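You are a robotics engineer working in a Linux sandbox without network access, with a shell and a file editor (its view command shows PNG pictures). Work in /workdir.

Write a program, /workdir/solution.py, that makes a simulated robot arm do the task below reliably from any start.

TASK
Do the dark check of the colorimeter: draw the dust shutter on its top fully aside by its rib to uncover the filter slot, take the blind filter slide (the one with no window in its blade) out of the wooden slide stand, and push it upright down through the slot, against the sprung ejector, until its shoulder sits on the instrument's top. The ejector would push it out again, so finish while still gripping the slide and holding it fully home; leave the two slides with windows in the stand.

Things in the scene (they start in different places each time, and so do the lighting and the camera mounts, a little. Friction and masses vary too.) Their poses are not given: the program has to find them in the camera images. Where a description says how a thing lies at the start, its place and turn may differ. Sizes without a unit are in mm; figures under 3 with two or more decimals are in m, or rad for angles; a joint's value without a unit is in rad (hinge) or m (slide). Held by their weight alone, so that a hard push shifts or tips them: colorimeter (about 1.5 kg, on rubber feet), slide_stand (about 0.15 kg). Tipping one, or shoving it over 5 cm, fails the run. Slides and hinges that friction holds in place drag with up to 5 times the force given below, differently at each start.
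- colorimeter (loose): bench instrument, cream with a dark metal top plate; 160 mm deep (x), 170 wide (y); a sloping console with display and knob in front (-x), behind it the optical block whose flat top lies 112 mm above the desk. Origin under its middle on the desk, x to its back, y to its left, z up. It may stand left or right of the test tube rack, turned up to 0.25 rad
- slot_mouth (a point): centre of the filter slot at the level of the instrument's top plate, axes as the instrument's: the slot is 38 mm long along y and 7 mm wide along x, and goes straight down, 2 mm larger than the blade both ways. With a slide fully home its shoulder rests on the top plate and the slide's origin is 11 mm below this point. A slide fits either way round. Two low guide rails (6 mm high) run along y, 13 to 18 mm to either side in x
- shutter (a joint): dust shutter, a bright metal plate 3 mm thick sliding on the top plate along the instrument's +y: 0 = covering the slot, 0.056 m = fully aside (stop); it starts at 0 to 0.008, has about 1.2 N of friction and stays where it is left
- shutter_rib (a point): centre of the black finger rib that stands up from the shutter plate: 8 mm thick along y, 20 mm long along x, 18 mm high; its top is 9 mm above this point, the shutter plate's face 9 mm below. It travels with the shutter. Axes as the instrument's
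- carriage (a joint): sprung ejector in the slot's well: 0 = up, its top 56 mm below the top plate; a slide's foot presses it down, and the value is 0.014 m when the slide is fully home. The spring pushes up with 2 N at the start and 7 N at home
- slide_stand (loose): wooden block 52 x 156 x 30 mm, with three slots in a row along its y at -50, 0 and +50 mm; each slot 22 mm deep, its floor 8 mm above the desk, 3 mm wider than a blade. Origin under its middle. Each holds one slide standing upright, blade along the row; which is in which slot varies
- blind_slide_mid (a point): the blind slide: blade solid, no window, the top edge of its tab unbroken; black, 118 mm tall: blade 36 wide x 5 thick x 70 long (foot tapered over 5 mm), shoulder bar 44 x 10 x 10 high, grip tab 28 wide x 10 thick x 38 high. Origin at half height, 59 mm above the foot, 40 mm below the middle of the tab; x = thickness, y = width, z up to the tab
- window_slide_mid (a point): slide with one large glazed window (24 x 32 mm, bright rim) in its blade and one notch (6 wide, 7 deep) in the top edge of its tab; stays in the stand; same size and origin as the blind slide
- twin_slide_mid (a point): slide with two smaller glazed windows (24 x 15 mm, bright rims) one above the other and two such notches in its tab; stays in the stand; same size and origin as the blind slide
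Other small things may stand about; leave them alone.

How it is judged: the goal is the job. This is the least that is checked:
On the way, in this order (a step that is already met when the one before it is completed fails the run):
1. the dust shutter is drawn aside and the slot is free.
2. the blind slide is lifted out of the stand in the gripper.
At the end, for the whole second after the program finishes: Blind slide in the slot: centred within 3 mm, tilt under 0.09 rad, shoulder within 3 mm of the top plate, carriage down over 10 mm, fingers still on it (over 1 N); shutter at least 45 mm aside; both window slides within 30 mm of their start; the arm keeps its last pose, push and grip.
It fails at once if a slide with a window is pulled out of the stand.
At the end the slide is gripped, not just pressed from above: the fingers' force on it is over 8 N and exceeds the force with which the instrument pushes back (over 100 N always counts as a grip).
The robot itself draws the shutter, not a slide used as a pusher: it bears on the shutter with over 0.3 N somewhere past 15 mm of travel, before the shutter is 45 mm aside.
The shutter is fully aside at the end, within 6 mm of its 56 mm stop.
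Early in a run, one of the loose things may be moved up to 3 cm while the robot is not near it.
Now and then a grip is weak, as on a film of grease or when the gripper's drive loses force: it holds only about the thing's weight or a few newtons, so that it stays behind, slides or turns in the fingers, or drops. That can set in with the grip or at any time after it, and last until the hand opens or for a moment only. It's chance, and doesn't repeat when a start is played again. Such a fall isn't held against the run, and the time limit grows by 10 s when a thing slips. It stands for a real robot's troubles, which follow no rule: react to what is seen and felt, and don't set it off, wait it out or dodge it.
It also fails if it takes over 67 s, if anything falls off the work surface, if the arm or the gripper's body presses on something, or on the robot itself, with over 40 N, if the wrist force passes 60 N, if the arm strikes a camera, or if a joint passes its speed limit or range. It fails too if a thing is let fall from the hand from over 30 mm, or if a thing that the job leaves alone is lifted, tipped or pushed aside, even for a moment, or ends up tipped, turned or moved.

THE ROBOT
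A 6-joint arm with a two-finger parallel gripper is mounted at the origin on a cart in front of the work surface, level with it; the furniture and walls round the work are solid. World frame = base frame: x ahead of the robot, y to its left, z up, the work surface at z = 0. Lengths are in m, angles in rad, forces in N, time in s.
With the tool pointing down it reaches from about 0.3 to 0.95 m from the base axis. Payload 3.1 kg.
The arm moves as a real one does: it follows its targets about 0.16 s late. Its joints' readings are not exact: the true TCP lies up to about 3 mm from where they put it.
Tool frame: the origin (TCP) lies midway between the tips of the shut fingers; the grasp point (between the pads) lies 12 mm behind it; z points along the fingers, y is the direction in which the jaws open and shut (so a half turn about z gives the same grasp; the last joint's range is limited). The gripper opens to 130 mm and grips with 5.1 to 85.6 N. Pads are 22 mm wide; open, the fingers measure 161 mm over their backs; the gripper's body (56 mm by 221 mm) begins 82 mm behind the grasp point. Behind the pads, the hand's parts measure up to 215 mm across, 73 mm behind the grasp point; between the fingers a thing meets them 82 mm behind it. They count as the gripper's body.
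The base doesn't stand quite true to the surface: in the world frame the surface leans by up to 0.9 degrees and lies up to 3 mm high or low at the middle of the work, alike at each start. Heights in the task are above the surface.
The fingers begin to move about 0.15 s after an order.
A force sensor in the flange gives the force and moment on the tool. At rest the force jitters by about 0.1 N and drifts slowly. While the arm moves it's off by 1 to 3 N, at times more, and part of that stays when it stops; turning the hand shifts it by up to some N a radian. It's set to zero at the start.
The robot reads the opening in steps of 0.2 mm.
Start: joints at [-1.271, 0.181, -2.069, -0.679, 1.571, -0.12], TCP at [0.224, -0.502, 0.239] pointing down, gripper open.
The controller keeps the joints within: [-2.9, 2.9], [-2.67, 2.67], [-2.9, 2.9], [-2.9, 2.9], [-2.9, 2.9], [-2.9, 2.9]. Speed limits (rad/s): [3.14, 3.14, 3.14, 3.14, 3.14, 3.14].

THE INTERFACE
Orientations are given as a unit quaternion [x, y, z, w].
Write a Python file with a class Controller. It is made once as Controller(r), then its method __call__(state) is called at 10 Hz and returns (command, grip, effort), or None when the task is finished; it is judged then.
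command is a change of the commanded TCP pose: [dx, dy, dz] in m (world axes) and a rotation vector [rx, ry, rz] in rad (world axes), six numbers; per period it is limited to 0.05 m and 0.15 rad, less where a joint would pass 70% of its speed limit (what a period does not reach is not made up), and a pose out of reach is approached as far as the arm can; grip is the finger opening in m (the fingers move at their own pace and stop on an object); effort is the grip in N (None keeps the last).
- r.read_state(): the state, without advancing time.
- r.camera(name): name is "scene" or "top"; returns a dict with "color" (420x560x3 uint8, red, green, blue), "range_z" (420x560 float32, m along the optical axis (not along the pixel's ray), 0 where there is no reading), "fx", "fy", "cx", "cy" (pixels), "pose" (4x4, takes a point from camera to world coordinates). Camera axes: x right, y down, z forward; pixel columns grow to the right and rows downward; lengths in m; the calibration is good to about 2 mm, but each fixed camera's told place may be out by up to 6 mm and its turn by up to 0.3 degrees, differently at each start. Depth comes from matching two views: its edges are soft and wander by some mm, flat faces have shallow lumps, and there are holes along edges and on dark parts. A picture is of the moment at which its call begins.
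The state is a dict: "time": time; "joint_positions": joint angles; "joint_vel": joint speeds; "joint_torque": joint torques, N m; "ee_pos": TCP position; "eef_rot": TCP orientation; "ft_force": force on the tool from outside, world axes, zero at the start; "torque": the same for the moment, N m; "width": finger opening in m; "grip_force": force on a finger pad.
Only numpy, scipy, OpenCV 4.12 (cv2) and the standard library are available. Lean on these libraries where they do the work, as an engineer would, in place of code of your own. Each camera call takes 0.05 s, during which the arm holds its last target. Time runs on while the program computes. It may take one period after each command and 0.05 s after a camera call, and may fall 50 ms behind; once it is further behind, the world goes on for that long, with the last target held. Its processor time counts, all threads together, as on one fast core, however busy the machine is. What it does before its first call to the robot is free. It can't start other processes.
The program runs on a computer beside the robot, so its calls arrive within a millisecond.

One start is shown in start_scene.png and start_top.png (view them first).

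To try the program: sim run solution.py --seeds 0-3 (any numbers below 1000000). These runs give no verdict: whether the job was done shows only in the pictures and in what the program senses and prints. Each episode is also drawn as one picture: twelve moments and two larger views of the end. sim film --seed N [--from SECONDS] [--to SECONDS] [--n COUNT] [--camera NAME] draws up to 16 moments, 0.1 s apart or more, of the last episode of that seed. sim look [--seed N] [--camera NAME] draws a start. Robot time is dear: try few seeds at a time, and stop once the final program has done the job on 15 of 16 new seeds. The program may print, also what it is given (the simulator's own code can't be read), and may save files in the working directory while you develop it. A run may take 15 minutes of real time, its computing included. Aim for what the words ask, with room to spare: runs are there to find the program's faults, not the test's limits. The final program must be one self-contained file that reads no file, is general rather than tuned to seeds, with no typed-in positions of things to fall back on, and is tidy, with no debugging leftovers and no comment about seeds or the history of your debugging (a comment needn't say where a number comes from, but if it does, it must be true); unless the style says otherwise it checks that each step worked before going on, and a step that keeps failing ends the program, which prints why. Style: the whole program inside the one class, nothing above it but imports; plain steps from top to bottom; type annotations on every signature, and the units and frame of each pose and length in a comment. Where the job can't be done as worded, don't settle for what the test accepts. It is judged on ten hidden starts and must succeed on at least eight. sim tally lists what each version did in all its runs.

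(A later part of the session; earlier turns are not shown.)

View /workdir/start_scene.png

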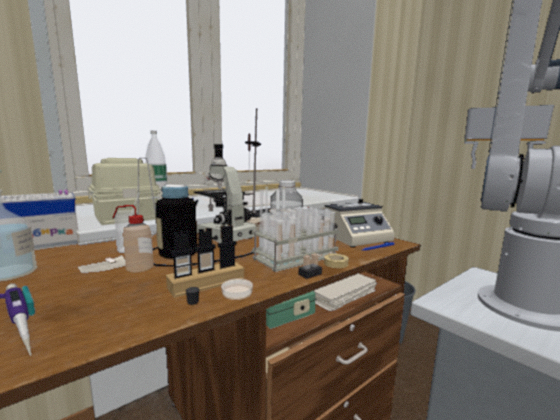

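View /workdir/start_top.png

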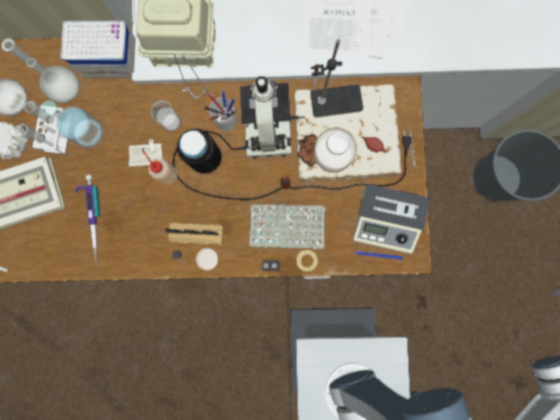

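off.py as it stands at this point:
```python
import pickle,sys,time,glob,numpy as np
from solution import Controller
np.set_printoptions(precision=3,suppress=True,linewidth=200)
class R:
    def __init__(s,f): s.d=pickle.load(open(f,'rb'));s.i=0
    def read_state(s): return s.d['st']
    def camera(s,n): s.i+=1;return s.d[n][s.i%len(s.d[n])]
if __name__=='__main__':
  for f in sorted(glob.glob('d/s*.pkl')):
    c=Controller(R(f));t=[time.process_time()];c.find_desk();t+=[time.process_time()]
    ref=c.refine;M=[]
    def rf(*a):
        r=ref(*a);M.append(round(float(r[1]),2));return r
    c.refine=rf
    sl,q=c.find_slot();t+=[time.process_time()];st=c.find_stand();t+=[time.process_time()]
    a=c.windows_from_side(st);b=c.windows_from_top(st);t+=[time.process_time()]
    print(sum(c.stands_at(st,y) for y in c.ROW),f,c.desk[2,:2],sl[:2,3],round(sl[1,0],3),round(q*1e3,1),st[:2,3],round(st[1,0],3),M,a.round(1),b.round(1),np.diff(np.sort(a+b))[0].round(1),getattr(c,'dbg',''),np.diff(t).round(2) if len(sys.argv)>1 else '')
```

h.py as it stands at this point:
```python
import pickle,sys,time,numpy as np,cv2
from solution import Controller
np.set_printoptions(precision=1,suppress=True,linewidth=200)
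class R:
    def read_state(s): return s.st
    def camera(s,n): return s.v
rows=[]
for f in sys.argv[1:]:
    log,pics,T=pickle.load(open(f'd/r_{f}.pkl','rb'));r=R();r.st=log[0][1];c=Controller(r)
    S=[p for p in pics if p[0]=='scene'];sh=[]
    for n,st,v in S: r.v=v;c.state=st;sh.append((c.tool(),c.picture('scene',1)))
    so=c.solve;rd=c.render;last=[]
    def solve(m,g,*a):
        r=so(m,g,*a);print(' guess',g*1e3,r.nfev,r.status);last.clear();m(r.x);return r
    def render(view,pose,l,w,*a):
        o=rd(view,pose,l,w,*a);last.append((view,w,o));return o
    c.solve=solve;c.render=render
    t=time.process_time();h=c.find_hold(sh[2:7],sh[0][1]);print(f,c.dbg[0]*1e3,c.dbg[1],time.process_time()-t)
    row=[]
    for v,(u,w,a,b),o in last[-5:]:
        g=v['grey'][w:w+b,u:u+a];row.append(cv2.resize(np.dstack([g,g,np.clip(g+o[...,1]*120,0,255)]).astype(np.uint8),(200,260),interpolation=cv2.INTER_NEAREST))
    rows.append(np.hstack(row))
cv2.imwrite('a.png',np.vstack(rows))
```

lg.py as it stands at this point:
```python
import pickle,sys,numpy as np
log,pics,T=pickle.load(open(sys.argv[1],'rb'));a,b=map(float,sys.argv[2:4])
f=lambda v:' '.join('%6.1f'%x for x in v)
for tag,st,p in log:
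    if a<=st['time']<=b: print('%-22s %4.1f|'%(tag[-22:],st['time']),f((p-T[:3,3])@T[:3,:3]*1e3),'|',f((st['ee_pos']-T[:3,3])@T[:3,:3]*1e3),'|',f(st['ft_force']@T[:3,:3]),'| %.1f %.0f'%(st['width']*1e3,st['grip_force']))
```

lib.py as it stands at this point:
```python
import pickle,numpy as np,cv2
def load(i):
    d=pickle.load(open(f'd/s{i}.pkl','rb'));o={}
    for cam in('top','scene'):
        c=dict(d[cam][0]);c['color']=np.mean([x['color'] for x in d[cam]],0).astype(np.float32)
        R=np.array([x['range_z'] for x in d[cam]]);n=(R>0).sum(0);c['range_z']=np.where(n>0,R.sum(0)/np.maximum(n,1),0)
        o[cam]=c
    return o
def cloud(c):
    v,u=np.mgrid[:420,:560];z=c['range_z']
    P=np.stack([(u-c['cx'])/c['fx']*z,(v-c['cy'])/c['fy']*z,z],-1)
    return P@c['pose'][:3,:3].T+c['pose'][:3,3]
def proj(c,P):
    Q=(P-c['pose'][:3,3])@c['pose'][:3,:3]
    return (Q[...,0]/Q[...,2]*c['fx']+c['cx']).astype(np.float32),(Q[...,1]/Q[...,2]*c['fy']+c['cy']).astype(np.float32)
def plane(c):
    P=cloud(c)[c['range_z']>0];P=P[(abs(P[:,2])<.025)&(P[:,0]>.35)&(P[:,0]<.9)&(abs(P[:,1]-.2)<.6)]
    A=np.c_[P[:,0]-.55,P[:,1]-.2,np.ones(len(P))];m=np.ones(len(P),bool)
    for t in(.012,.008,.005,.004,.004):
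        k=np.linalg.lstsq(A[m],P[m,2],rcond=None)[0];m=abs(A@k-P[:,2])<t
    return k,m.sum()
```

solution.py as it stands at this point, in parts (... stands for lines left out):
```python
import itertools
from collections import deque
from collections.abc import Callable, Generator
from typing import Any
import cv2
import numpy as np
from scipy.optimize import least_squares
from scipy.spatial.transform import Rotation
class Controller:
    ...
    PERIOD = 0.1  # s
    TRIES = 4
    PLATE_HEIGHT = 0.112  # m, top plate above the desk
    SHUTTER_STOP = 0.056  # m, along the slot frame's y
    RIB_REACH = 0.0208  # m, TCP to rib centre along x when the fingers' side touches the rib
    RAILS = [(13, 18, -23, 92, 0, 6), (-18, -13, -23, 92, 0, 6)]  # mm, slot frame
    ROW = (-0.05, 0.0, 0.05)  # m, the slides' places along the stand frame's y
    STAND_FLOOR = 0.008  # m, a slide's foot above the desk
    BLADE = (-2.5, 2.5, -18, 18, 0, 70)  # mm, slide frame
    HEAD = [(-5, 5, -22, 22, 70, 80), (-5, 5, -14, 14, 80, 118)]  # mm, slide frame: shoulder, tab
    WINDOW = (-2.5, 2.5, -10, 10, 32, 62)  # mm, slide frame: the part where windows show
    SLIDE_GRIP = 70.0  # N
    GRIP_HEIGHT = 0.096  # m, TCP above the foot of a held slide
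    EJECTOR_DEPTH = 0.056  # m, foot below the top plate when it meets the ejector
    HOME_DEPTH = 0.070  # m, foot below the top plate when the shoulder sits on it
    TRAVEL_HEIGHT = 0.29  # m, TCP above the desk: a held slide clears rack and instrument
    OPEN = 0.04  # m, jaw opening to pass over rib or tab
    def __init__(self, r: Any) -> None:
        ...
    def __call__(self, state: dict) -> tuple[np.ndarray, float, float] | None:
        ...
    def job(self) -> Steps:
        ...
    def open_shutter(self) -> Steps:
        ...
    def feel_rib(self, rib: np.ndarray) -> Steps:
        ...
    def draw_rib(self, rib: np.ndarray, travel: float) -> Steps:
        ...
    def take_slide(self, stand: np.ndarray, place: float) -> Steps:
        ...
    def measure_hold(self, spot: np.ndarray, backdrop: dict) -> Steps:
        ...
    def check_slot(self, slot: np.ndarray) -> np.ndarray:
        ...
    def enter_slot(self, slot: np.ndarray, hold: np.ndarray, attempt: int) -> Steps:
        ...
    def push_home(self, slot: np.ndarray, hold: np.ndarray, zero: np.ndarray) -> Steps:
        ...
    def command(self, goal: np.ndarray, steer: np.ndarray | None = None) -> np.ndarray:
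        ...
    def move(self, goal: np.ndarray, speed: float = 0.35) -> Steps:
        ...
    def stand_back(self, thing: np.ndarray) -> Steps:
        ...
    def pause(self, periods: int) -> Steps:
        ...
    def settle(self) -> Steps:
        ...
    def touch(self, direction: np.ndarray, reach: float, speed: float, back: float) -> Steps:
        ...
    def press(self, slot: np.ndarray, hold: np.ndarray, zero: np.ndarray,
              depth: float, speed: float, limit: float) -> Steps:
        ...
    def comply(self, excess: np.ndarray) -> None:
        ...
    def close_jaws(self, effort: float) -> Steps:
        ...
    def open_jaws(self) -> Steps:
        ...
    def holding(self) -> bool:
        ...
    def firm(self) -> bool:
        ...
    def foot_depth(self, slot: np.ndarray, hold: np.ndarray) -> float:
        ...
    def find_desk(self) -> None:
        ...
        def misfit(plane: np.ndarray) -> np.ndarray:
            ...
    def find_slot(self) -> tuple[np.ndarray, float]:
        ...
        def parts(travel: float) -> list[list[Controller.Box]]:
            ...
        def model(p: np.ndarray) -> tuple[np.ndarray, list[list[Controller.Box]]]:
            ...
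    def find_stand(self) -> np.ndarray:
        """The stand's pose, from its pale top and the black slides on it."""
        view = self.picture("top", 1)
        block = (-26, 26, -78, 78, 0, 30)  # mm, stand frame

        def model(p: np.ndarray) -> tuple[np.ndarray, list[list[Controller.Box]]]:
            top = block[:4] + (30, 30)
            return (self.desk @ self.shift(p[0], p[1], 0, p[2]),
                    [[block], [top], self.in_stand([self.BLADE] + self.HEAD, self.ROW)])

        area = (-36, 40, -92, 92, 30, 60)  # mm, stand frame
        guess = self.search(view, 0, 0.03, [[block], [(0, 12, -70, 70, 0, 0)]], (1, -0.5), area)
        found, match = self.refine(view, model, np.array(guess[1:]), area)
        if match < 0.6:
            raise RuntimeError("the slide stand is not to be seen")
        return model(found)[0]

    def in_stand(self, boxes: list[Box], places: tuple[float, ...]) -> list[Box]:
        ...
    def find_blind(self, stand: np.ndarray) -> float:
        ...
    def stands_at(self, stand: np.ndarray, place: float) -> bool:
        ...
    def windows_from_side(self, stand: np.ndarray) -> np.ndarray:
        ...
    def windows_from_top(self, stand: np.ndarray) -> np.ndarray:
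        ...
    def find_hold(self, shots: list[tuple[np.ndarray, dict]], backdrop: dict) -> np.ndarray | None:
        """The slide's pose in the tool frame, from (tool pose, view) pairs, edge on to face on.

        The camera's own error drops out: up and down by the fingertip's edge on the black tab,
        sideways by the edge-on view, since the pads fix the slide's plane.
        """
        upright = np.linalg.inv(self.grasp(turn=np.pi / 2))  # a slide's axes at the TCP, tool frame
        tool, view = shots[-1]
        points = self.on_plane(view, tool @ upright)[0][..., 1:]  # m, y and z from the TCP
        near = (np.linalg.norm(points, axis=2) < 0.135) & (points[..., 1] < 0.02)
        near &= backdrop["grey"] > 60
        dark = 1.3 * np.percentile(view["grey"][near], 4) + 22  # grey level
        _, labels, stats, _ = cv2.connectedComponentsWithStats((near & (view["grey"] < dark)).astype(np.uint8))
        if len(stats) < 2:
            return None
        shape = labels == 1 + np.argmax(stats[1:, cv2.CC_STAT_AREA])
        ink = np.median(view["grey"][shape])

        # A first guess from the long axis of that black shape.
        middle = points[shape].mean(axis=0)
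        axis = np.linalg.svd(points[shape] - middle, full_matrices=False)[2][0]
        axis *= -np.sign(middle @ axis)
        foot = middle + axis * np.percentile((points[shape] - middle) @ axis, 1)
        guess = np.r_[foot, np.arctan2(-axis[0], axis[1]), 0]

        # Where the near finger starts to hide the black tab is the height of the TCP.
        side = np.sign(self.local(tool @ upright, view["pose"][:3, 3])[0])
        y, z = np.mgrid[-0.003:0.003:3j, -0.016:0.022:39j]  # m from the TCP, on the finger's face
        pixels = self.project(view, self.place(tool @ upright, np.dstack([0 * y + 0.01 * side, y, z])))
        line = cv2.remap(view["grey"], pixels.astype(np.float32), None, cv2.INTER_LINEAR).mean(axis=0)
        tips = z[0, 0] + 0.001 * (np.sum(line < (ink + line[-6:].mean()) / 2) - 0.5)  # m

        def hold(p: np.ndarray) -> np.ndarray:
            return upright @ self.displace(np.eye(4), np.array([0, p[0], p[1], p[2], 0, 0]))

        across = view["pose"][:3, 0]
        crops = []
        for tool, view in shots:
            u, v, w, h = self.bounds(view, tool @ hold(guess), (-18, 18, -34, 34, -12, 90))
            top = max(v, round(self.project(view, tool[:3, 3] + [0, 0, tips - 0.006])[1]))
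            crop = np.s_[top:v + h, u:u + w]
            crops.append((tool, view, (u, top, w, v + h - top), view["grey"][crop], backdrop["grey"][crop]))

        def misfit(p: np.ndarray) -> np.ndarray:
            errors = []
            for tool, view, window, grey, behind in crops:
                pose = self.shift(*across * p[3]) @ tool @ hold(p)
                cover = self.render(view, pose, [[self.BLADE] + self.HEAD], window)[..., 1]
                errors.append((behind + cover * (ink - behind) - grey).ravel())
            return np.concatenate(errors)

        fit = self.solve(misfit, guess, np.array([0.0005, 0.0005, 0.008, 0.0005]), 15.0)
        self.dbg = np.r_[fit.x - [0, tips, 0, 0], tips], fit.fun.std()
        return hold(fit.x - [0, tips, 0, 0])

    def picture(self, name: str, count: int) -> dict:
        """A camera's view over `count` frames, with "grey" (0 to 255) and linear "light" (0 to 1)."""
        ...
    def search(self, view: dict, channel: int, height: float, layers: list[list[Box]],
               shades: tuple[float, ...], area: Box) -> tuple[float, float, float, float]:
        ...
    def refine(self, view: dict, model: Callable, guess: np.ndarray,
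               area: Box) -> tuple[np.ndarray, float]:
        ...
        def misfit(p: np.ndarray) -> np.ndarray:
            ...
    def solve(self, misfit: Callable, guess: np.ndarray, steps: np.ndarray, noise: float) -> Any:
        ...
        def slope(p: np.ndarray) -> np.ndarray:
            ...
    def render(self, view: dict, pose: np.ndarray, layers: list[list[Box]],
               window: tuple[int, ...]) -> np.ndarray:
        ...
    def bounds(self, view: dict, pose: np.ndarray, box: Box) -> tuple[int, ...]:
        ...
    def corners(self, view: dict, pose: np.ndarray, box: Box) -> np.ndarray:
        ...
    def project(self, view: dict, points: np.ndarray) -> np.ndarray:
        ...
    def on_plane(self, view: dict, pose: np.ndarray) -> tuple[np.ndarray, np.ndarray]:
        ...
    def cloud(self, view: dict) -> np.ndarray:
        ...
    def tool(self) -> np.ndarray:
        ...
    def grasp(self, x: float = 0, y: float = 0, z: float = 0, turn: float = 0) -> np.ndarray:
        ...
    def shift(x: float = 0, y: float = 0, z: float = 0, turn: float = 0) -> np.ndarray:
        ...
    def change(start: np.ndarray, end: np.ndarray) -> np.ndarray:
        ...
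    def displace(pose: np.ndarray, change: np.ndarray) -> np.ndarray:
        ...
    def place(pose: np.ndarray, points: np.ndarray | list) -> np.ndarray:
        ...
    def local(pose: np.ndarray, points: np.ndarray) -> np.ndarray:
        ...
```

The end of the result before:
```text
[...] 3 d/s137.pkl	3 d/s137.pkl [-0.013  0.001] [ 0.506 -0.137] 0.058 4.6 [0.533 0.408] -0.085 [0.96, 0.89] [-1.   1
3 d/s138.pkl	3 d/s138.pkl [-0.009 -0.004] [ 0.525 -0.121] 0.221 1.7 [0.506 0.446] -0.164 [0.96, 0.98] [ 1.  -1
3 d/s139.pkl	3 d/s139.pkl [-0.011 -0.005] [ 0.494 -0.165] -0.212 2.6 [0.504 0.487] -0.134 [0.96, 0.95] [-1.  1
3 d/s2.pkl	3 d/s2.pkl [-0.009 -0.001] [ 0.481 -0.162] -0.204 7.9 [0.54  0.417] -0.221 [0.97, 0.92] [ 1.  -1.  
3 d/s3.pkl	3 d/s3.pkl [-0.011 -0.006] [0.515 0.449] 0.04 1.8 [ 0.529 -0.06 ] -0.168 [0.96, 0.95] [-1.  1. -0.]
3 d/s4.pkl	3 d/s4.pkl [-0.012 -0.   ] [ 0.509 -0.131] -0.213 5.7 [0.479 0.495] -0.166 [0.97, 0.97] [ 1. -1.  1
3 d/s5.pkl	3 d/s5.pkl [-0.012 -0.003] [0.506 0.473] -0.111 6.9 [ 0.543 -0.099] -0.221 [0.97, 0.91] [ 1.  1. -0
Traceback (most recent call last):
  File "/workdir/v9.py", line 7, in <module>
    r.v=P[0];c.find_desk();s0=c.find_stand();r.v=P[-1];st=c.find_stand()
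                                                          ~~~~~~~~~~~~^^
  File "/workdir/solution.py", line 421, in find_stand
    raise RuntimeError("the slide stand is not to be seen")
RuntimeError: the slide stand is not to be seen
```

```bash
cd /workdir; python3 off.py | sed 's/.*d\/s/s/; s/ \[-0.0.*\[0\.9[0-9]*, / /' | awk '{print}' | sort -k1,1 | awk '{print $NF"",$0}' | cut -c1-80 | awk '{ $1="";print}' | awk '{m=$(NF-1); if (m<2.0) print}'
cat >> v9.py <<'E'
E
python3 - <<'E'
import sys;sys.path.insert(0,'/workdir')
from off import *
class R2:
    def read_state(s): return s.st
    def camera(s,n): return s.v
for f in('8313231','9216876','4967496','4372045','7010459','4423170'):
    log,pics,T=pickle.load(open(f'/workdir/d/r_{f}.pkl','rb'));r=R2();r.st=log[0][1];c=Controller(r);P=[p[2] for p in pics if p[0]=='top']
    r.v=P[0];c.find_desk();se=c.search;rf=c.refine
    def s(*a): x=se(*a);print(np.array(x),end=' ');return x
    def q(*a): x=rf(*a);print(round(x[1],2),end=' | ');return x
    c.search=s;c.refine=q
    s0=c.find_stand();r.v=P[-1]
    try: c.find_stand()
    except Exception as e: print('FAIL',end='')
    print([(bool(c.stands_at(s0,y)),round(float(c.dbg),2)) for y in c.ROW])
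E
```

```text
 s1.pkl 0.97] [-1. 1. 0.4] [-0.2 0.2 0.2] 1.9 0.070887265
 s112.pkl 0.94] [ 1. 1. -0.5] [-0. -0. -0.] 1.5 0.0774015809
 s118.pkl 0.97] [ 0.6 -1. 1. ] [-0. -0. -0.] 1.6 0.07010650
 s138.pkl 0.98] [ 1. -1. 0.8] [-0. -0. -0.] 1.8 0.12096479
[ 0.773  0.561  0.433 -0.07 ] 0.93 | [ 0.517  0.558  0.43  -0.07 ] 0.52 | FAIL[(True, 0.03), (False, 1.17), (True, 0.03)]
[ 0.864  0.471 -0.086  0.14 ] 0.97 | [ 0.825  0.471 -0.086  0.21 ] 0.85 | [(False, 0.98), (True, 0.13), (True, 0.12)]
[ 0.777  0.543  0.436 -0.07 ] 0.93 | [ 0.726  0.54   0.436 -0.07 ] 0.76 | [(True, 0.02), (False, 1.02), (True, 0.04)]
[ 0.747  0.543 -0.077  0.21 ] 0.96 | [ 0.524  0.543 -0.077  0.21 ] 0.56 | FAIL[(True, 0.1), (False, 0.98), (True, 0.03)]
[0.721 0.486 0.472 0.14 ] 0.96 | [0.659 0.486 0.472 0.14 ] 0.76 | [(True, 0.07), (False, 0.99), (True, 0.07)]
[ 0.863  0.489  0.454 -0.21 ] 0.97 | [ 0.844  0.489  0.454 -0.21 ] 0.83 | [(True, 0.09), (True, 0.07), (False, 0.94)]
```

```bash
cd /workdir; sed -i 's/if match < 0.6:/if match < 0.4:/; /self.dbg = np.median(warmth/d' solution.py; cat solution.py tail.py > dev.py; sim run dev.py --seeds 12-23 > r1.log; grep -v "drawn\| slot \[\|side" r1.log | cut -c1-150
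```

```text
seed 12: ran (40.86 s, 0.16 s of it while the program computed)
  peaks (forces smoothed over 0.04 s; joint_speed as a share of its limit): {'wrist_N': 24.15, 'joint_speed': 0.39}
  printed:
    19.7 stand [ 0.5232 -0.0991  0.0013] -0.194 bias [ 3.1 -1.6 -1.3]
    22.4 stand [ 0.5232 -0.0991  0.0013] -0.194 bias [ 3.1 -1.6 -1.3]
    31.4 hold (array([ -5.3, -93.7,   0.5,   2.8,  -1.5]), np.float32(8.981)) 0.18
    The slide is home, 68.9 mm deep, held down with 23.6 N.
    /workdir/d/r_7874633.pkl end 39.6
seed 13: ran (39.0 s, 0.1 s of it while the program computed)
  peaks (forces smoothed over 0.04 s; joint_speed as a share of its limit): {'wrist_N': 23.71, 'joint_speed': 0.39}
  printed:
    18.6 stand [ 0.5056 -0.0865  0.0036] -0.247 bias [-4.8 -1.4 -2.6]
    20.9 stand [ 0.5056 -0.0865  0.0036] -0.247 bias [-4.8 -1.4 -2.6]
    29.9 hold (array([ -4.2, -92.7,   6.7,   5.2,  -1.5]), np.float32(9.307)) 0.18
    The slide is home, 67.3 mm deep, held down with 19.6 N.
    /workdir/d/r_2924985.pkl end 37.7
seed 14: ran (40.73 s, 0.33 s of it while the program computed)
  peaks (forces smoothed over 0.04 s; joint_speed as a share of its limit): {'wrist_N': 22.5, 'joint_speed': 0.39}
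  printed:
    19.1 stand [ 0.505  -0.0804  0.0007] 0.114 bias [ 5.8 -5.3  1.4]
    21.7 stand [ 0.505  -0.0803  0.0007] 0.113 bias [ 5.8 -5.3  1.4]
    31.0 hold (array([ -2.3, -99.8,  -7.8,  -0.1,  -1.5]), np.float32(5.832)) 0.2
    The slide is home, 70.7 mm deep, held down with 22.4 N.
    /workdir/d/r_2220213.pkl end 39.4
seed 15: ran (38.83 s, 0.13 s of it while the program computed)
  peaks (forces smoothed over 0.04 s; joint_speed as a share of its limit): {'wrist_N': 22.09, 'joint_speed': 0.44}
  printed:
    16.6 stand [ 4.969e-01  5.131e-01 -1.000e-04] -0.075 bias [ 1.1 -2.2  1.9]
    19.9 stand [ 4.969e-01  5.132e-01 -1.000e-04] -0.075 bias [ 1.1 -2.2  1.9]
    29.2 hold (array([  0.4, -94.2,  -3.9,   6.5,  -7.5]), np.float32(9.682)) 0.14
    The slide is home, 66.9 mm deep, held down with 21.5 N.
    /workdir/d/r_6082428.pkl end 37.5
seed 16: ran (41.68 s, 0.08 s of it while the program computed)
  peaks (forces smoothed over 0.04 s; joint_speed as a share of its limit): {'wrist_N': 23.94, 'joint_speed': 0.4}
  printed:
    20.8 stand [ 0.4579 -0.0686  0.0029] 0.175 bias [7.6 6.4 0.5]
    23.0 stand [ 0.4579 -0.0686  0.0029] 0.175 bias [7.6 6.4 0.5]
    32.4 hold (array([ -3.4, -95.7,  -7.4,   0. ,  -9.5]), np.float32(9.372)) 0.17
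    The slide is home, 68.0 mm deep, held down with 23.0 N.
    /workdir/d/r_576795.pkl end 40.4
seed 17: ran (38.62 s, 0.12 s of it while the program computed)
  peaks (forces smoothed over 0.04 s; joint_speed as a share of its limit): {'wrist_N': 24.85, 'joint_speed': 0.47}
  printed:
    16.8 stand [ 0.4729  0.4748 -0.0052] 0.053 bias [ 7.8 -3.1  5.7]
    19.9 stand [ 0.4729  0.475  -0.0052] 0.053 bias [ 7.8 -3.1  5.7]
    29.1 hold (array([  0.7, -93.3,   8.1,  -4.3,  -1.5]), np.float32(10.418)) 0.2
    The slide is home, 67.5 mm deep, held down with 17.3 N.
    /workdir/d/r_7006852.pkl end 37.3
seed 18: ran (38.17 s, 0.07 s of it while the program computed)
  peaks (forces smoothed over 0.04 s; joint_speed as a share of its limit): {'wrist_N': 22.51, 'joint_speed': 0.41}
  printed:
    17.2 stand [ 0.5091 -0.0951 -0.015 ] 0.041 bias [-0.1 -5.5 14.9]
    19.7 stand [ 0.5091 -0.0951 -0.015 ] 0.041 bias [-0.1 -5.5 14.9]
    28.9 hold (array([  1.3, -92.3,  20. ,   5.3,  -6.5]), np.float32(7.105)) 0.19
    The slide is home, 67.4 mm deep, held down with 21.7 N.
    /workdir/d/r_6615886.pkl end 36.9
seed 19: ran (39.75 s, 0.05 s of it while the program computed)
  peaks (forces smoothed over 0.04 s; joint_speed as a share of its limit): {'wrist_N': 24.24, 'joint_speed': 0.39}
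  printed:
    18.7 stand [ 0.5133 -0.0583 -0.0027] 0.028 bias [ 0.6 -5.6  3.4]
    21.4 stand [ 0.5133 -0.0583 -0.0027] 0.029 bias [ 0.6 -5.6  3.4]
    30.4 hold (array([ -0.9, -94.4,  39.1,   0.5,  -3.5]), np.float32(12.041)) 0.1
    The slide is home, 68.4 mm deep, held down with 22.7 N.
    /workdir/d/r_82049.pkl end 38.5
seed 20: ran (45.43 s, 0.13 s of it while the program computed)
  peaks (forces smoothed over 0.04 s; joint_speed as a share of its limit): {'wrist_N': 23.82, 'joint_speed': 0.4}
  printed:
    21.2 stand [ 0.4877 -0.1304  0.0061] 0.241 bias [ 4.8  8.4 -2.1]
    23.9 stand [ 0.4878 -0.1305  0.0061] 0.242 bias [ 4.8  8.4 -2.1]
    The grip on the slide is not firm; gripping anew.
    36.0 hold (array([ -4.1, -96.3,  -7.3,   9.6,   1.5]), np.float32(8.267)) 0.12
    The slide is home, 67.6 mm deep, held down with 19.1 N.
    /workdir/d/r_7079457.pkl end 44.1
seed 21: ran (38.52 s, 0.22 s of it while the program computed)
  peaks (forces smoothed over 0.04 s; joint_speed as a share of its limit): {'wrist_N': 28.49, 'joint_speed': 0.5}
  printed:
    17.4 stand [0.4848 0.4587 0.0144] -0.195 bias [ -1.7  -6.9 -12.2]
    20.1 stand [0.4849 0.4588 0.0144] -0.194 bias [ -1.7  -6.9 -12.2]
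    29.2 hold (array([  3.9, -94. ,  -3.1,   7. ,   0.5]), np.float32(9.646)) 0.15
    The slide is home, 66.3 mm deep, held down with 18.4 N.
    /workdir/d/r_1094792.pkl end 37.2
seed 22: ran (42.16 s, 0.16 s of it while the program computed)
  peaks (forces smoothed over 0.04 s; joint_speed as a share of its limit): {'wrist_N': 25.34, 'joint_speed': 0.4}
  printed:
    21.3 stand [ 0.4446 -0.0759  0.0075] 0.167 bias [ 4.2  6.5 -5.2]
    23.6 stand [ 0.4446 -0.0759  0.0075] 0.165 bias [ 4.2  6.5 -5.2]
    32.8 hold (array([ -5.3, -95.5,  -2.1,   3.3,  -6.5]), np.float32(5.419)) 0.12
    The slide is home, 69.0 mm deep, held down with 18.1 N.
    /workdir/d/r_1081367.pkl end 40.9
seed 23: ran (39.06 s, 0.16 s of it while the program computed)
  peaks (forces smoothed over 0.04 s; joint_speed as a share of its limit): {'wrist_N': 23.46, 'joint_speed': 0.54}
  printed:
    18.1 stand [0.4604 0.3989 0.0023] -0.146 bias [ 4.2  3.9 -1.4]
    20.6 stand [0.4604 0.399  0.0023] -0.146 bias [ 4.2  3.9 -1.4]
    29.6 hold (array([  1.9, -94. ,  -0.4,   6.2,  -3.5]), np.float32(8.618)) 0.16
    The slide is home, 68.1 mm deep, held down with 22.2 N.
    /workdir/d/r_9196955.pkl end 37.8
12 run
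```

```bash
cd /workdir; cat > sm.py <<'E'
import re,sys,pickle,numpy as np
np.set_printoptions(precision=1,suppress=True,linewidth=200,sign=' ',floatmode='fixed')
txt=open(sys.argv[1]).read()
for blk in re.split(r'(?=seed \d+: )',txt)[1:]:
    sd=re.match(r'seed (\d+)',blk)[1];m=re.search(r'/workdir/d/r_\d+.pkl',blk)
    if not m: print(sd,'no log');continue
    log,pics,T=pickle.load(open(m[0],'rb'))
    S=np.array([[float(x) for x in s.split()][:2] for s in re.findall(r' slot \[(.*?)\]',blk)])*1e3;q=re.findall(r' slot \[.*\] \S+ (\S+)',blk)
    F=lambda k:np.array([st['ft_force']@T[:3,:3] for t,st,p in log if t.endswith(k)])
    try:
        z=F('enter_slot/settle')[-3:].mean(0);e=F('enter_slot/press')-z;h=F('push_home/press')-z
        print(sd,'moved',S[1]-S[0],S[-1]-S[1],'q',q[-1],'entry',abs(e).max(0),'mid',h[5:10].mean(0),'end',log[-1][1]['ft_force']@T[:3,:3]-z,'tcp',(log[-1][1]['ee_pos']-T[:3,3])@T[:3,:3]*1e3)
    except Exception as x: print(sd,x)
E
python3 sm.py r1.log; python3 h.py 82049 6615886 7874633 | grep -v guess
```

View /workdir/a.png

```text
12 moved [ 0.0  0.4] [-0.2 -0.9] q 56.3 entry [ 1.9  1.0  0.8] mid [-1.5  0.3  0.4] end [-5.5 -5.7 23.6] tcp [-0.0  5.0 24.8]
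13 moved [ 0.0 -0.2] [ 0.4  0.0] q 57.0 entry [ 0.9  0.7  1.0] mid [-0.7 -0.1  0.1] end [-4.1 -3.2 19.5] tcp [  0.1   5.0  25.4]
14 moved [ 0.0  0.0] [-0.1  0.1] q 55.8 entry [ 0.6  0.8  1.1] mid [ 0.1  0.4  0.6] end [-6.2 -3.1 22.5] tcp [  0.4   1.1  29.1]
15 moved [ 0.0  0.1] [ 0.3  0.8] q 56.5 entry [ 0.4  1.1  0.6] mid [ 0.0 -1.0 -0.2] end [-6.3  1.2 21.5] tcp [ 1.1 -1.3 27.3]
16 moved [ 0.1 -0.2] [-0.2 -0.4] q 56.5 entry [ 0.4  0.8  0.7] mid [ 0.2  0.0 -0.3] end [-6.4 -3.9 23.1] tcp [  0.8   2.9  27.7]
17 moved [-0.1  0.2] [ 0.1  0.5] q 56.8 entry [ 0.7  0.7  0.3] mid [ 0.0 -0.0 -0.0] end [-3.3  1.4 17.2] tcp [  1.1   0.0  25.8]
18 moved [-0.2 -0.3] [-0.1 -0.1] q 56.5 entry [ 0.5  1.3  0.9] mid [-1.0  0.3  0.4] end [-4.3 -5.1 21.7] tcp [  0.6   0.6  24.9]
19 moved [ 0.1  0.0] [ 0.3  0.4] q 56.3 entry [ 1.3  3.4  1.6] mid [-3.0  0.3  0.9] end [-4.3 -5.9 22.7] tcp [  0.1   4.9  25.9]
20 moved [ 0.0  0.0] [ 0.3  0.6] q 56.8 entry [ 1.0  1.1  0.6] mid [-0.7 -0.4  0.2] end [-4.1 -2.9 19.1] tcp [  1.6   3.5  28.7]
21 moved [ 0.0  0.0] [ 0.1 -0.1] q 56.3 entry [ 1.0  0.9  1.1] mid [ 0.6 -0.2 -0.4] end [-4.1  0.2 18.4] tcp [ 1.6 -4.8 27.7]
22 moved [ 0.0  0.0] [-0.1 -0.1] q 56.1 entry [ 0.5  0.5  0.8] mid [-0.0  0.0  0.5] end [-3.4 -2.3 18.1] tcp [  1.3   4.8  26.5]
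23 moved [ 0.1 -0.1] [ 0.0  0.4] q 56.2 entry [ 2.5  0.6  0.8] mid [ 0.3  0.5  0.3] end [-7.5  1.4 22.3] tcp [ 2.2 -2.0 26.0]
82049 [ -0.9 -94.4  39.1   0.5  -3.5] 12.040531 0.1425983580000001
6615886 [  1.3 -92.3  20.    5.3  -6.5] 7.104819 0.1747147480000002
7874633 [ -5.3 -93.7   0.5   2.8  -1.5] 8.980839 0.17844354900000003
```

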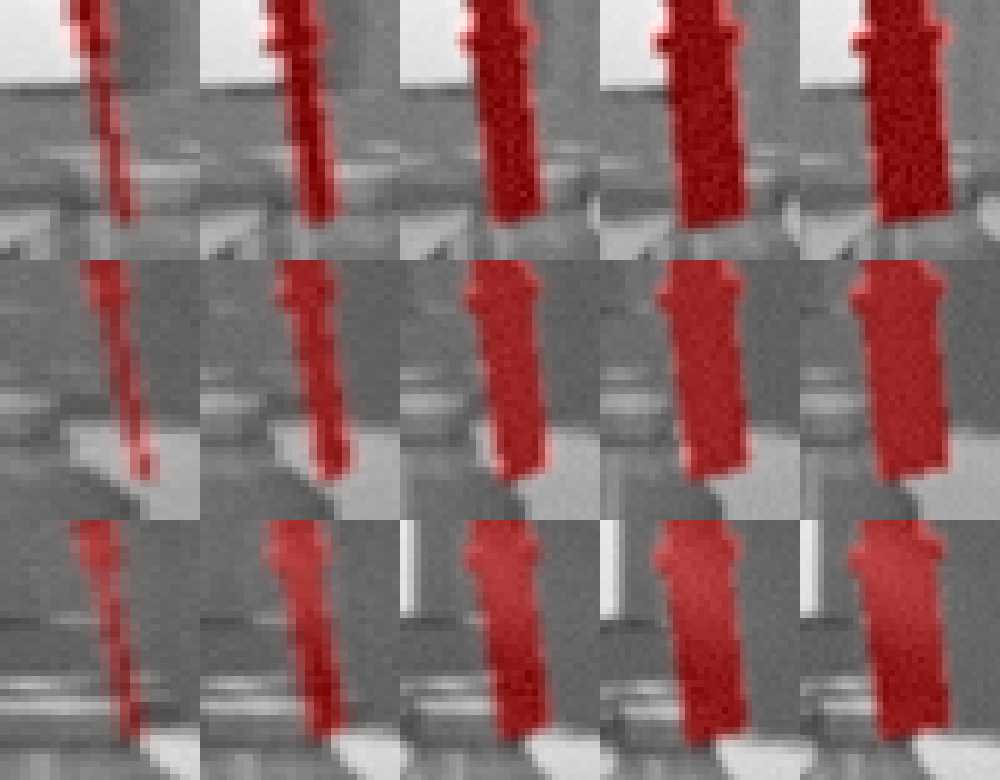

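```bash
cd /workdir; F=$(grep -o 'r_[0-9]*' r1.log | cut -c3-); python3 h.py $F | grep -v guess | cut -c1-60 > o1; cp solution.py sol_a.py; python3 - <<'E'
s=open('solution.py').read()
def rep(a,b):
    global s
    assert s.count(a)==1,(s.count(a),a)
    s=s.replace(a,b)
rep("axis[1]), 0]","axis[1]), 0, 0]")
rep('''        across = view["pose"][:3, 0]
''','''        across, _, ahead = view["pose"][:3, :3].T
''')
rep("self.shift(*across * p[3]) @ tool @ hold(p)","self.displace(tool, np.r_[across * p[3], ahead * p[4]]) @ hold(p)")
rep("0.008, 0.0005]), 15.0)","0.008, 0.0005, 0.008]), 15.0)")
s=s.replace("[0, tips, 0, 0]","[0, tips, 0, 0, 0]")
open('solution.py','w').write(s)
E
python3 h.py $F | grep -v guess | cut -c1-66 > o2; python3 sm.py r1.log | sed 's/.*tcp//' > o3; paste o1 o2 o3
```

```text
7874633 [ -5.3 -93.7   0.5   2.8  -1.5] 8.980839 0.217494365	7874633 [ -5.4 -93.7  -1.1   3.    2.3  -1.5] 8.982308 0.160744736	 [-0.0  5.0 24.8]
2924985 [ -4.2 -92.7   6.7   5.2  -1.5] 9.30695 0.1848874849	2924985 [ -2.9 -92.9  31.9   4.3 -19.   -1.5] 9.267665 0.202311469	 [  0.1   5.0  25.4]
2220213 [ -2.3 -99.8  -7.8  -0.1  -1.5] 5.831867 0.200331617	2220213 [ -1.8 -99.9   2.2  -0.5  -7.5  -1.5] 5.7968826 0.15955959	 [  0.4   1.1  29.1]
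6082428 [  0.4 -94.2  -3.9   6.5  -7.5] 9.682467 0.178603345	6082428 [  2.2 -94.4  35.2   5.  -27.4  -7.5] 9.678471 0.185470167	 [ 1.1 -1.3 27.3]
576795 [ -3.4 -95.7  -7.4   0.   -9.5] 9.372084 0.2062639169	576795 [ -2.3 -95.9  20.8  -1.4 -21.4  -9.5] 9.245037 0.2101110959	 [  0.8   2.9  27.7]
7006852 [  0.7 -93.3   8.1  -4.3  -1.5] 10.418223 0.26913805	7006852 [  1.9 -93.4  35.1  -5.5 -23.5  -1.5] 10.340598 0.17472723	 [  1.1   0.0  25.8]
6615886 [  1.3 -92.3  20.    5.3  -6.5] 7.104819 0.202864461	6615886 [  1.8 -92.5  36.8   4.4 -13.6  -6.5] 7.1182666 0.18541180	 [  0.6   0.6  24.9]
82049 [ -0.9 -94.4  39.1   0.5  -3.5] 12.040531 0.1471653000	82049 [ -1.2 -94.4  32.9   0.8   6.5  -3.5] 11.986336 0.1625205130	 [  0.1   4.9  25.9]
7079457 [ -4.1 -96.3  -7.3   9.6   1.5] 8.266798 0.157570160	7079457 [ -3.  -96.6  15.2   9.  -12.8   1.5] 8.231637 0.133067334	 [  1.6   3.5  28.7]
1094792 [  3.9 -94.   -3.1   7.    0.5] 9.646177 0.143992405	1094792 [  5.1 -94.1  22.    6.1 -19.5   0.5] 9.541767 0.165136224	 [ 1.6 -4.8 27.7]
1081367 [ -5.3 -95.5  -2.1   3.3  -6.5] 5.418754 0.117809387	1081367 [ -4.6 -95.6  11.6   2.7 -10.2  -6.5] 5.412762 0.169606079	 [  1.3   4.8  26.5]
9196955 [  1.9 -94.   -0.4   6.2  -3.5] 8.617857 0.127421272	9196955 [  3.5 -94.2  35.4   4.7 -29.7  -3.5] 8.300354 0.149538653	 [ 2.2 -2.0 26.0]
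```

```bash
cd /workdir; cp sol_a.py solution.py; python3 lg.py d/r_82049.pkl 33 38 | awk 'NR%2' | cut -c10-; python3 - <<'E'
import pickle,numpy as np,cv2,sys
sys.path.insert(0,'/workdir')
from lib import proj
from scipy.spatial.transform import Rotation as Ro
r=[]
log,pics,T=pickle.load(open(f'/workdir/d/r_82049.pkl','rb'))
for n,st,v in [p for p in pics if p[0]=='scene'][-5:]:
    u,w=map(int,proj(v,st['ee_pos']))
    I=cv2.resize(v['color'][w-20:w+45,u-16:u+16,::-1],None,fx=10,fy=10,interpolation=cv2.INTER_NEAREST)
    z=Ro.from_quat(st['eef_rot']).as_matrix()[:,2]
    P=[tuple(int((a-b+.5)*10) for a,b in zip(proj(v,st['ee_pos']+z*t),(u-16,w-20))) for t in(-.04,.1)]
    cv2.line(I,*P,(0,0,255));r.append(I)
cv2.imwrite('/workdir/b.png',np.hstack(r))
E
```

View /workdir/b.png

```text
t/press       33.0|   -0.0    4.6  101.7 |   -0.2    4.7  104.4 |   -1.1   -1.9   -0.5 | 9.7 70
t/press       33.2|   -0.0    4.6   99.3 |   -0.6    4.4  101.9 |   -1.3   -2.0   -0.7 | 9.7 70
t/press       33.5|   -0.0    4.6   96.9 |   -0.3    4.7   99.8 |   -1.1   -1.8   -0.5 | 9.7 70
t/press       33.6|   -0.0    4.6   94.5 |   -0.2    4.8   97.6 |   -1.0   -2.5   -0.2 | 9.7 70
t/press       33.9|   -0.0    4.6   92.1 |    0.1    4.7   95.2 |   -0.9   -1.8   -0.2 | 9.7 70
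t/press       34.0|   -0.0    4.6   89.7 |    0.4    4.4   92.8 |   -0.9   -2.2   -0.5 | 9.7 70
t/press       34.2|   -0.0    4.6   87.3 |    0.4    4.7   90.7 |   -2.2   -0.8    0.3 | 9.7 70
t/press       34.5|   -0.0    4.6   84.9 |    0.4    4.8   88.4 |   -1.8    0.9    0.4 | 9.7 70
t/press       34.6|   -0.0    4.6   82.5 |    0.5    4.9   85.9 |   -2.4    0.9    0.1 | 9.7 70
/press        34.9|   -0.0    4.6   77.8 |    0.6    4.9   83.6 |   -3.7    1.4    0.8 | 9.7 70
/press        35.0|   -0.0    4.6   70.8 |    0.6    5.0   79.7 |   -4.2    0.4    1.4 | 9.7 70
/press        35.2|   -0.0    4.6   63.8 |    0.6    5.0   72.8 |   -5.4    0.6   -0.2 | 9.7 70
/press        35.5|   -0.0    4.6   56.8 |    0.5    4.9   65.8 |   -5.0   -2.1    0.9 | 9.7 70
/press        35.6|   -0.0    4.6   49.8 |    0.4    5.0   58.8 |   -4.5   -2.2    0.7 | 9.7 70
/press        35.9|   -0.0    4.6   42.8 |    0.3    5.3   52.0 |   -3.9   -2.0   -0.3 | 9.7 70
/press        36.0|   -0.0    4.6   35.8 |    0.2    5.3   45.0 |   -3.7   -1.8    0.2 | 9.7 70
/press        36.2|   -0.0    4.6   34.2 |    0.2    5.3   38.5 |   -5.2   -2.2    3.3 | 9.7 70
/press        36.5|   -0.0    4.6   32.6 |    0.2    5.3   35.6 |   -4.2   -3.7    4.0 | 9.7 70
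/press        36.6|   -0.0    4.6   31.0 |    0.1    5.2   33.7 |   -3.0   -3.4    4.3 | 9.7 70
/press        36.9|   -0.0    4.6   29.4 |   -0.0    5.1   31.9 |   -2.1   -2.9    4.7 | 9.7 70
/press        37.0|   -0.0    4.6   27.8 |   -0.1    5.0   30.2 |   -1.5   -2.9    5.5 | 9.7 70
/press        37.2|   -0.0    4.6   26.2 |   -0.1    5.0   28.7 |   -1.8   -3.1    6.3 | 9.7 70
/press        37.5|   -0.0    4.6   24.6 |   -0.0    4.9   27.2 |   -2.1   -3.6    6.9 | 9.7 70
              37.6|   -0.0    4.6   23.8 |    0.1    5.0   26.2 |   -4.5   -6.6   12.0 | 9.7 70
              37.9|   -0.0    4.6   23.8 |    0.1    5.0   26.1 |   -6.1   -8.8   17.0 | 9.7 70
```

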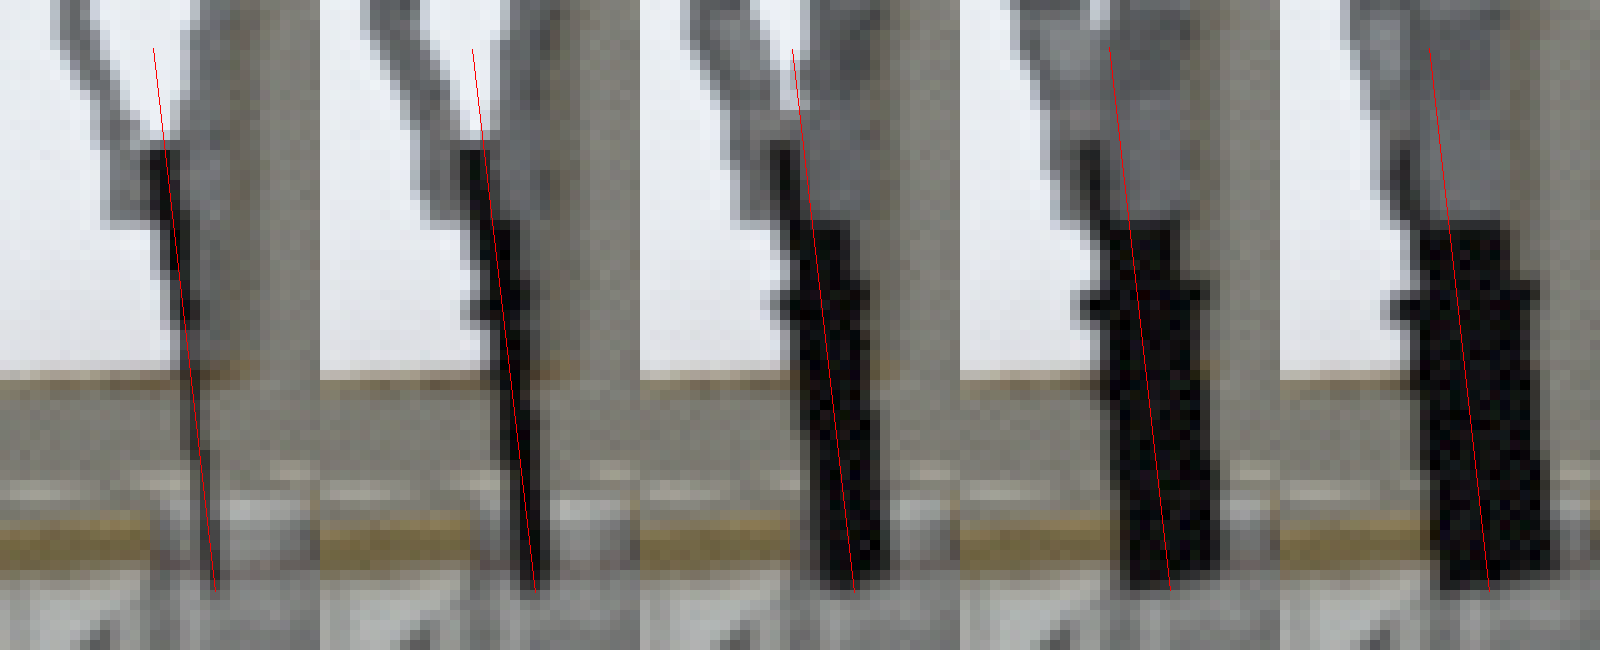

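```bash
cd /workdir; F=$(grep -o 'r_[0-9]*' r1.log | cut -c3-); python3 - <<'E'
s=open('solution.py').read()
def rep(a,b):
    global s
    assert s.count(a)==1,(s.count(a),a)
    s=s.replace(a,b)
rep('''            crops.append((tool, view, (u, top, w, v + h - top), view["grey"][crop], backdrop["grey"][crop]))
''','''            contrast = backdrop["grey"][crop] - ink
            black = (backdrop["grey"] - view["grey"])[crop] / np.maximum(contrast, 25)
            crops.append((tool, view, (u, top, w, v + h - top), black, contrast > 25))
''')
rep("window, grey, behind in crops","window, black, telling in crops")
rep("errors.append((behind + cover * (ink - behind) - grey).ravel())","errors.append((cover - black)[telling])")
rep("0.0005]), 15.0)","0.0005]), 0.3)")
open('solution.py','w').write(s)
E
python3 h.py $F | grep -v guess | cut -c1-56 > o2; paste o1 o2 o3
```

```text
7874633 [ -5.3 -93.7   0.5   2.8  -1.5] 8.980839 0.217494365	7874633 [ -4.9 -94.6   4.2   2.8  -1.5] 0.16645677 0.108	 [-0.0  5.0 24.8]
2924985 [ -4.2 -92.7   6.7   5.2  -1.5] 9.30695 0.1848874849	2924985 [ -4.  -92.8   6.6   5.2  -1.5] 0.101426296 0.12	 [  0.1   5.0  25.4]
2220213 [ -2.3 -99.8  -7.8  -0.1  -1.5] 5.831867 0.200331617	2220213 [ -1.8 -99.9   3.5  -0.1  -1.5] 0.08920029 0.105	 [  0.4   1.1  29.1]
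6082428 [  0.4 -94.2  -3.9   6.5  -7.5] 9.682467 0.178603345	6082428 [  0.7 -94.3   2.5   6.4  -7.5] 0.09866707 0.121	 [ 1.1 -1.3 27.3]
576795 [ -3.4 -95.7  -7.4   0.   -9.5] 9.372084 0.2062639169	576795 [ -2.3 -96.    9.8  -0.1  -9.5] 0.105409294 0.097	 [  0.8   2.9  27.7]
7006852 [  0.7 -93.3   8.1  -4.3  -1.5] 10.418223 0.26913805	7006852 [  1.  -93.7  11.6  -4.3  -1.5] 0.10025531 0.095	 [  1.1   0.0  25.8]
6615886 [  1.3 -92.3  20.    5.3  -6.5] 7.104819 0.202864461	6615886 [  0.9 -92.6  14.    5.2  -6.5] 0.091070995 0.08	 [  0.6   0.6  24.9]
82049 [ -0.9 -94.4  39.1   0.5  -3.5] 12.040531 0.1471653000	82049 [ -2.2 -94.4   5.9   0.   -3.5] 0.102613226 0.0765	 [  0.1   4.9  25.9]
7079457 [ -4.1 -96.3  -7.3   9.6   1.5] 8.266798 0.157570160	7079457 [ -3.9 -96.3  -7.9   9.3   1.5] 0.104589894 0.08	 [  1.6   3.5  28.7]
1094792 [  3.9 -94.   -3.1   7.    0.5] 9.646177 0.143992405	1094792 [  4.2 -94.2  -2.3   7.    0.5] 0.102799475 0.07	 [ 1.6 -4.8 27.7]
1081367 [ -5.3 -95.5  -2.1   3.3  -6.5] 5.418754 0.117809387	1081367 [ -5.5 -95.6  -5.1   3.2  -6.5] 0.09667543 0.095	 [  1.3   4.8  26.5]
9196955 [  1.9 -94.   -0.4   6.2  -3.5] 8.617857 0.127421272	9196955 [  1.6 -94.1   3.7   6.4  -3.5] 0.08911544 0.074	 [ 2.2 -2.0 26.0]
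```

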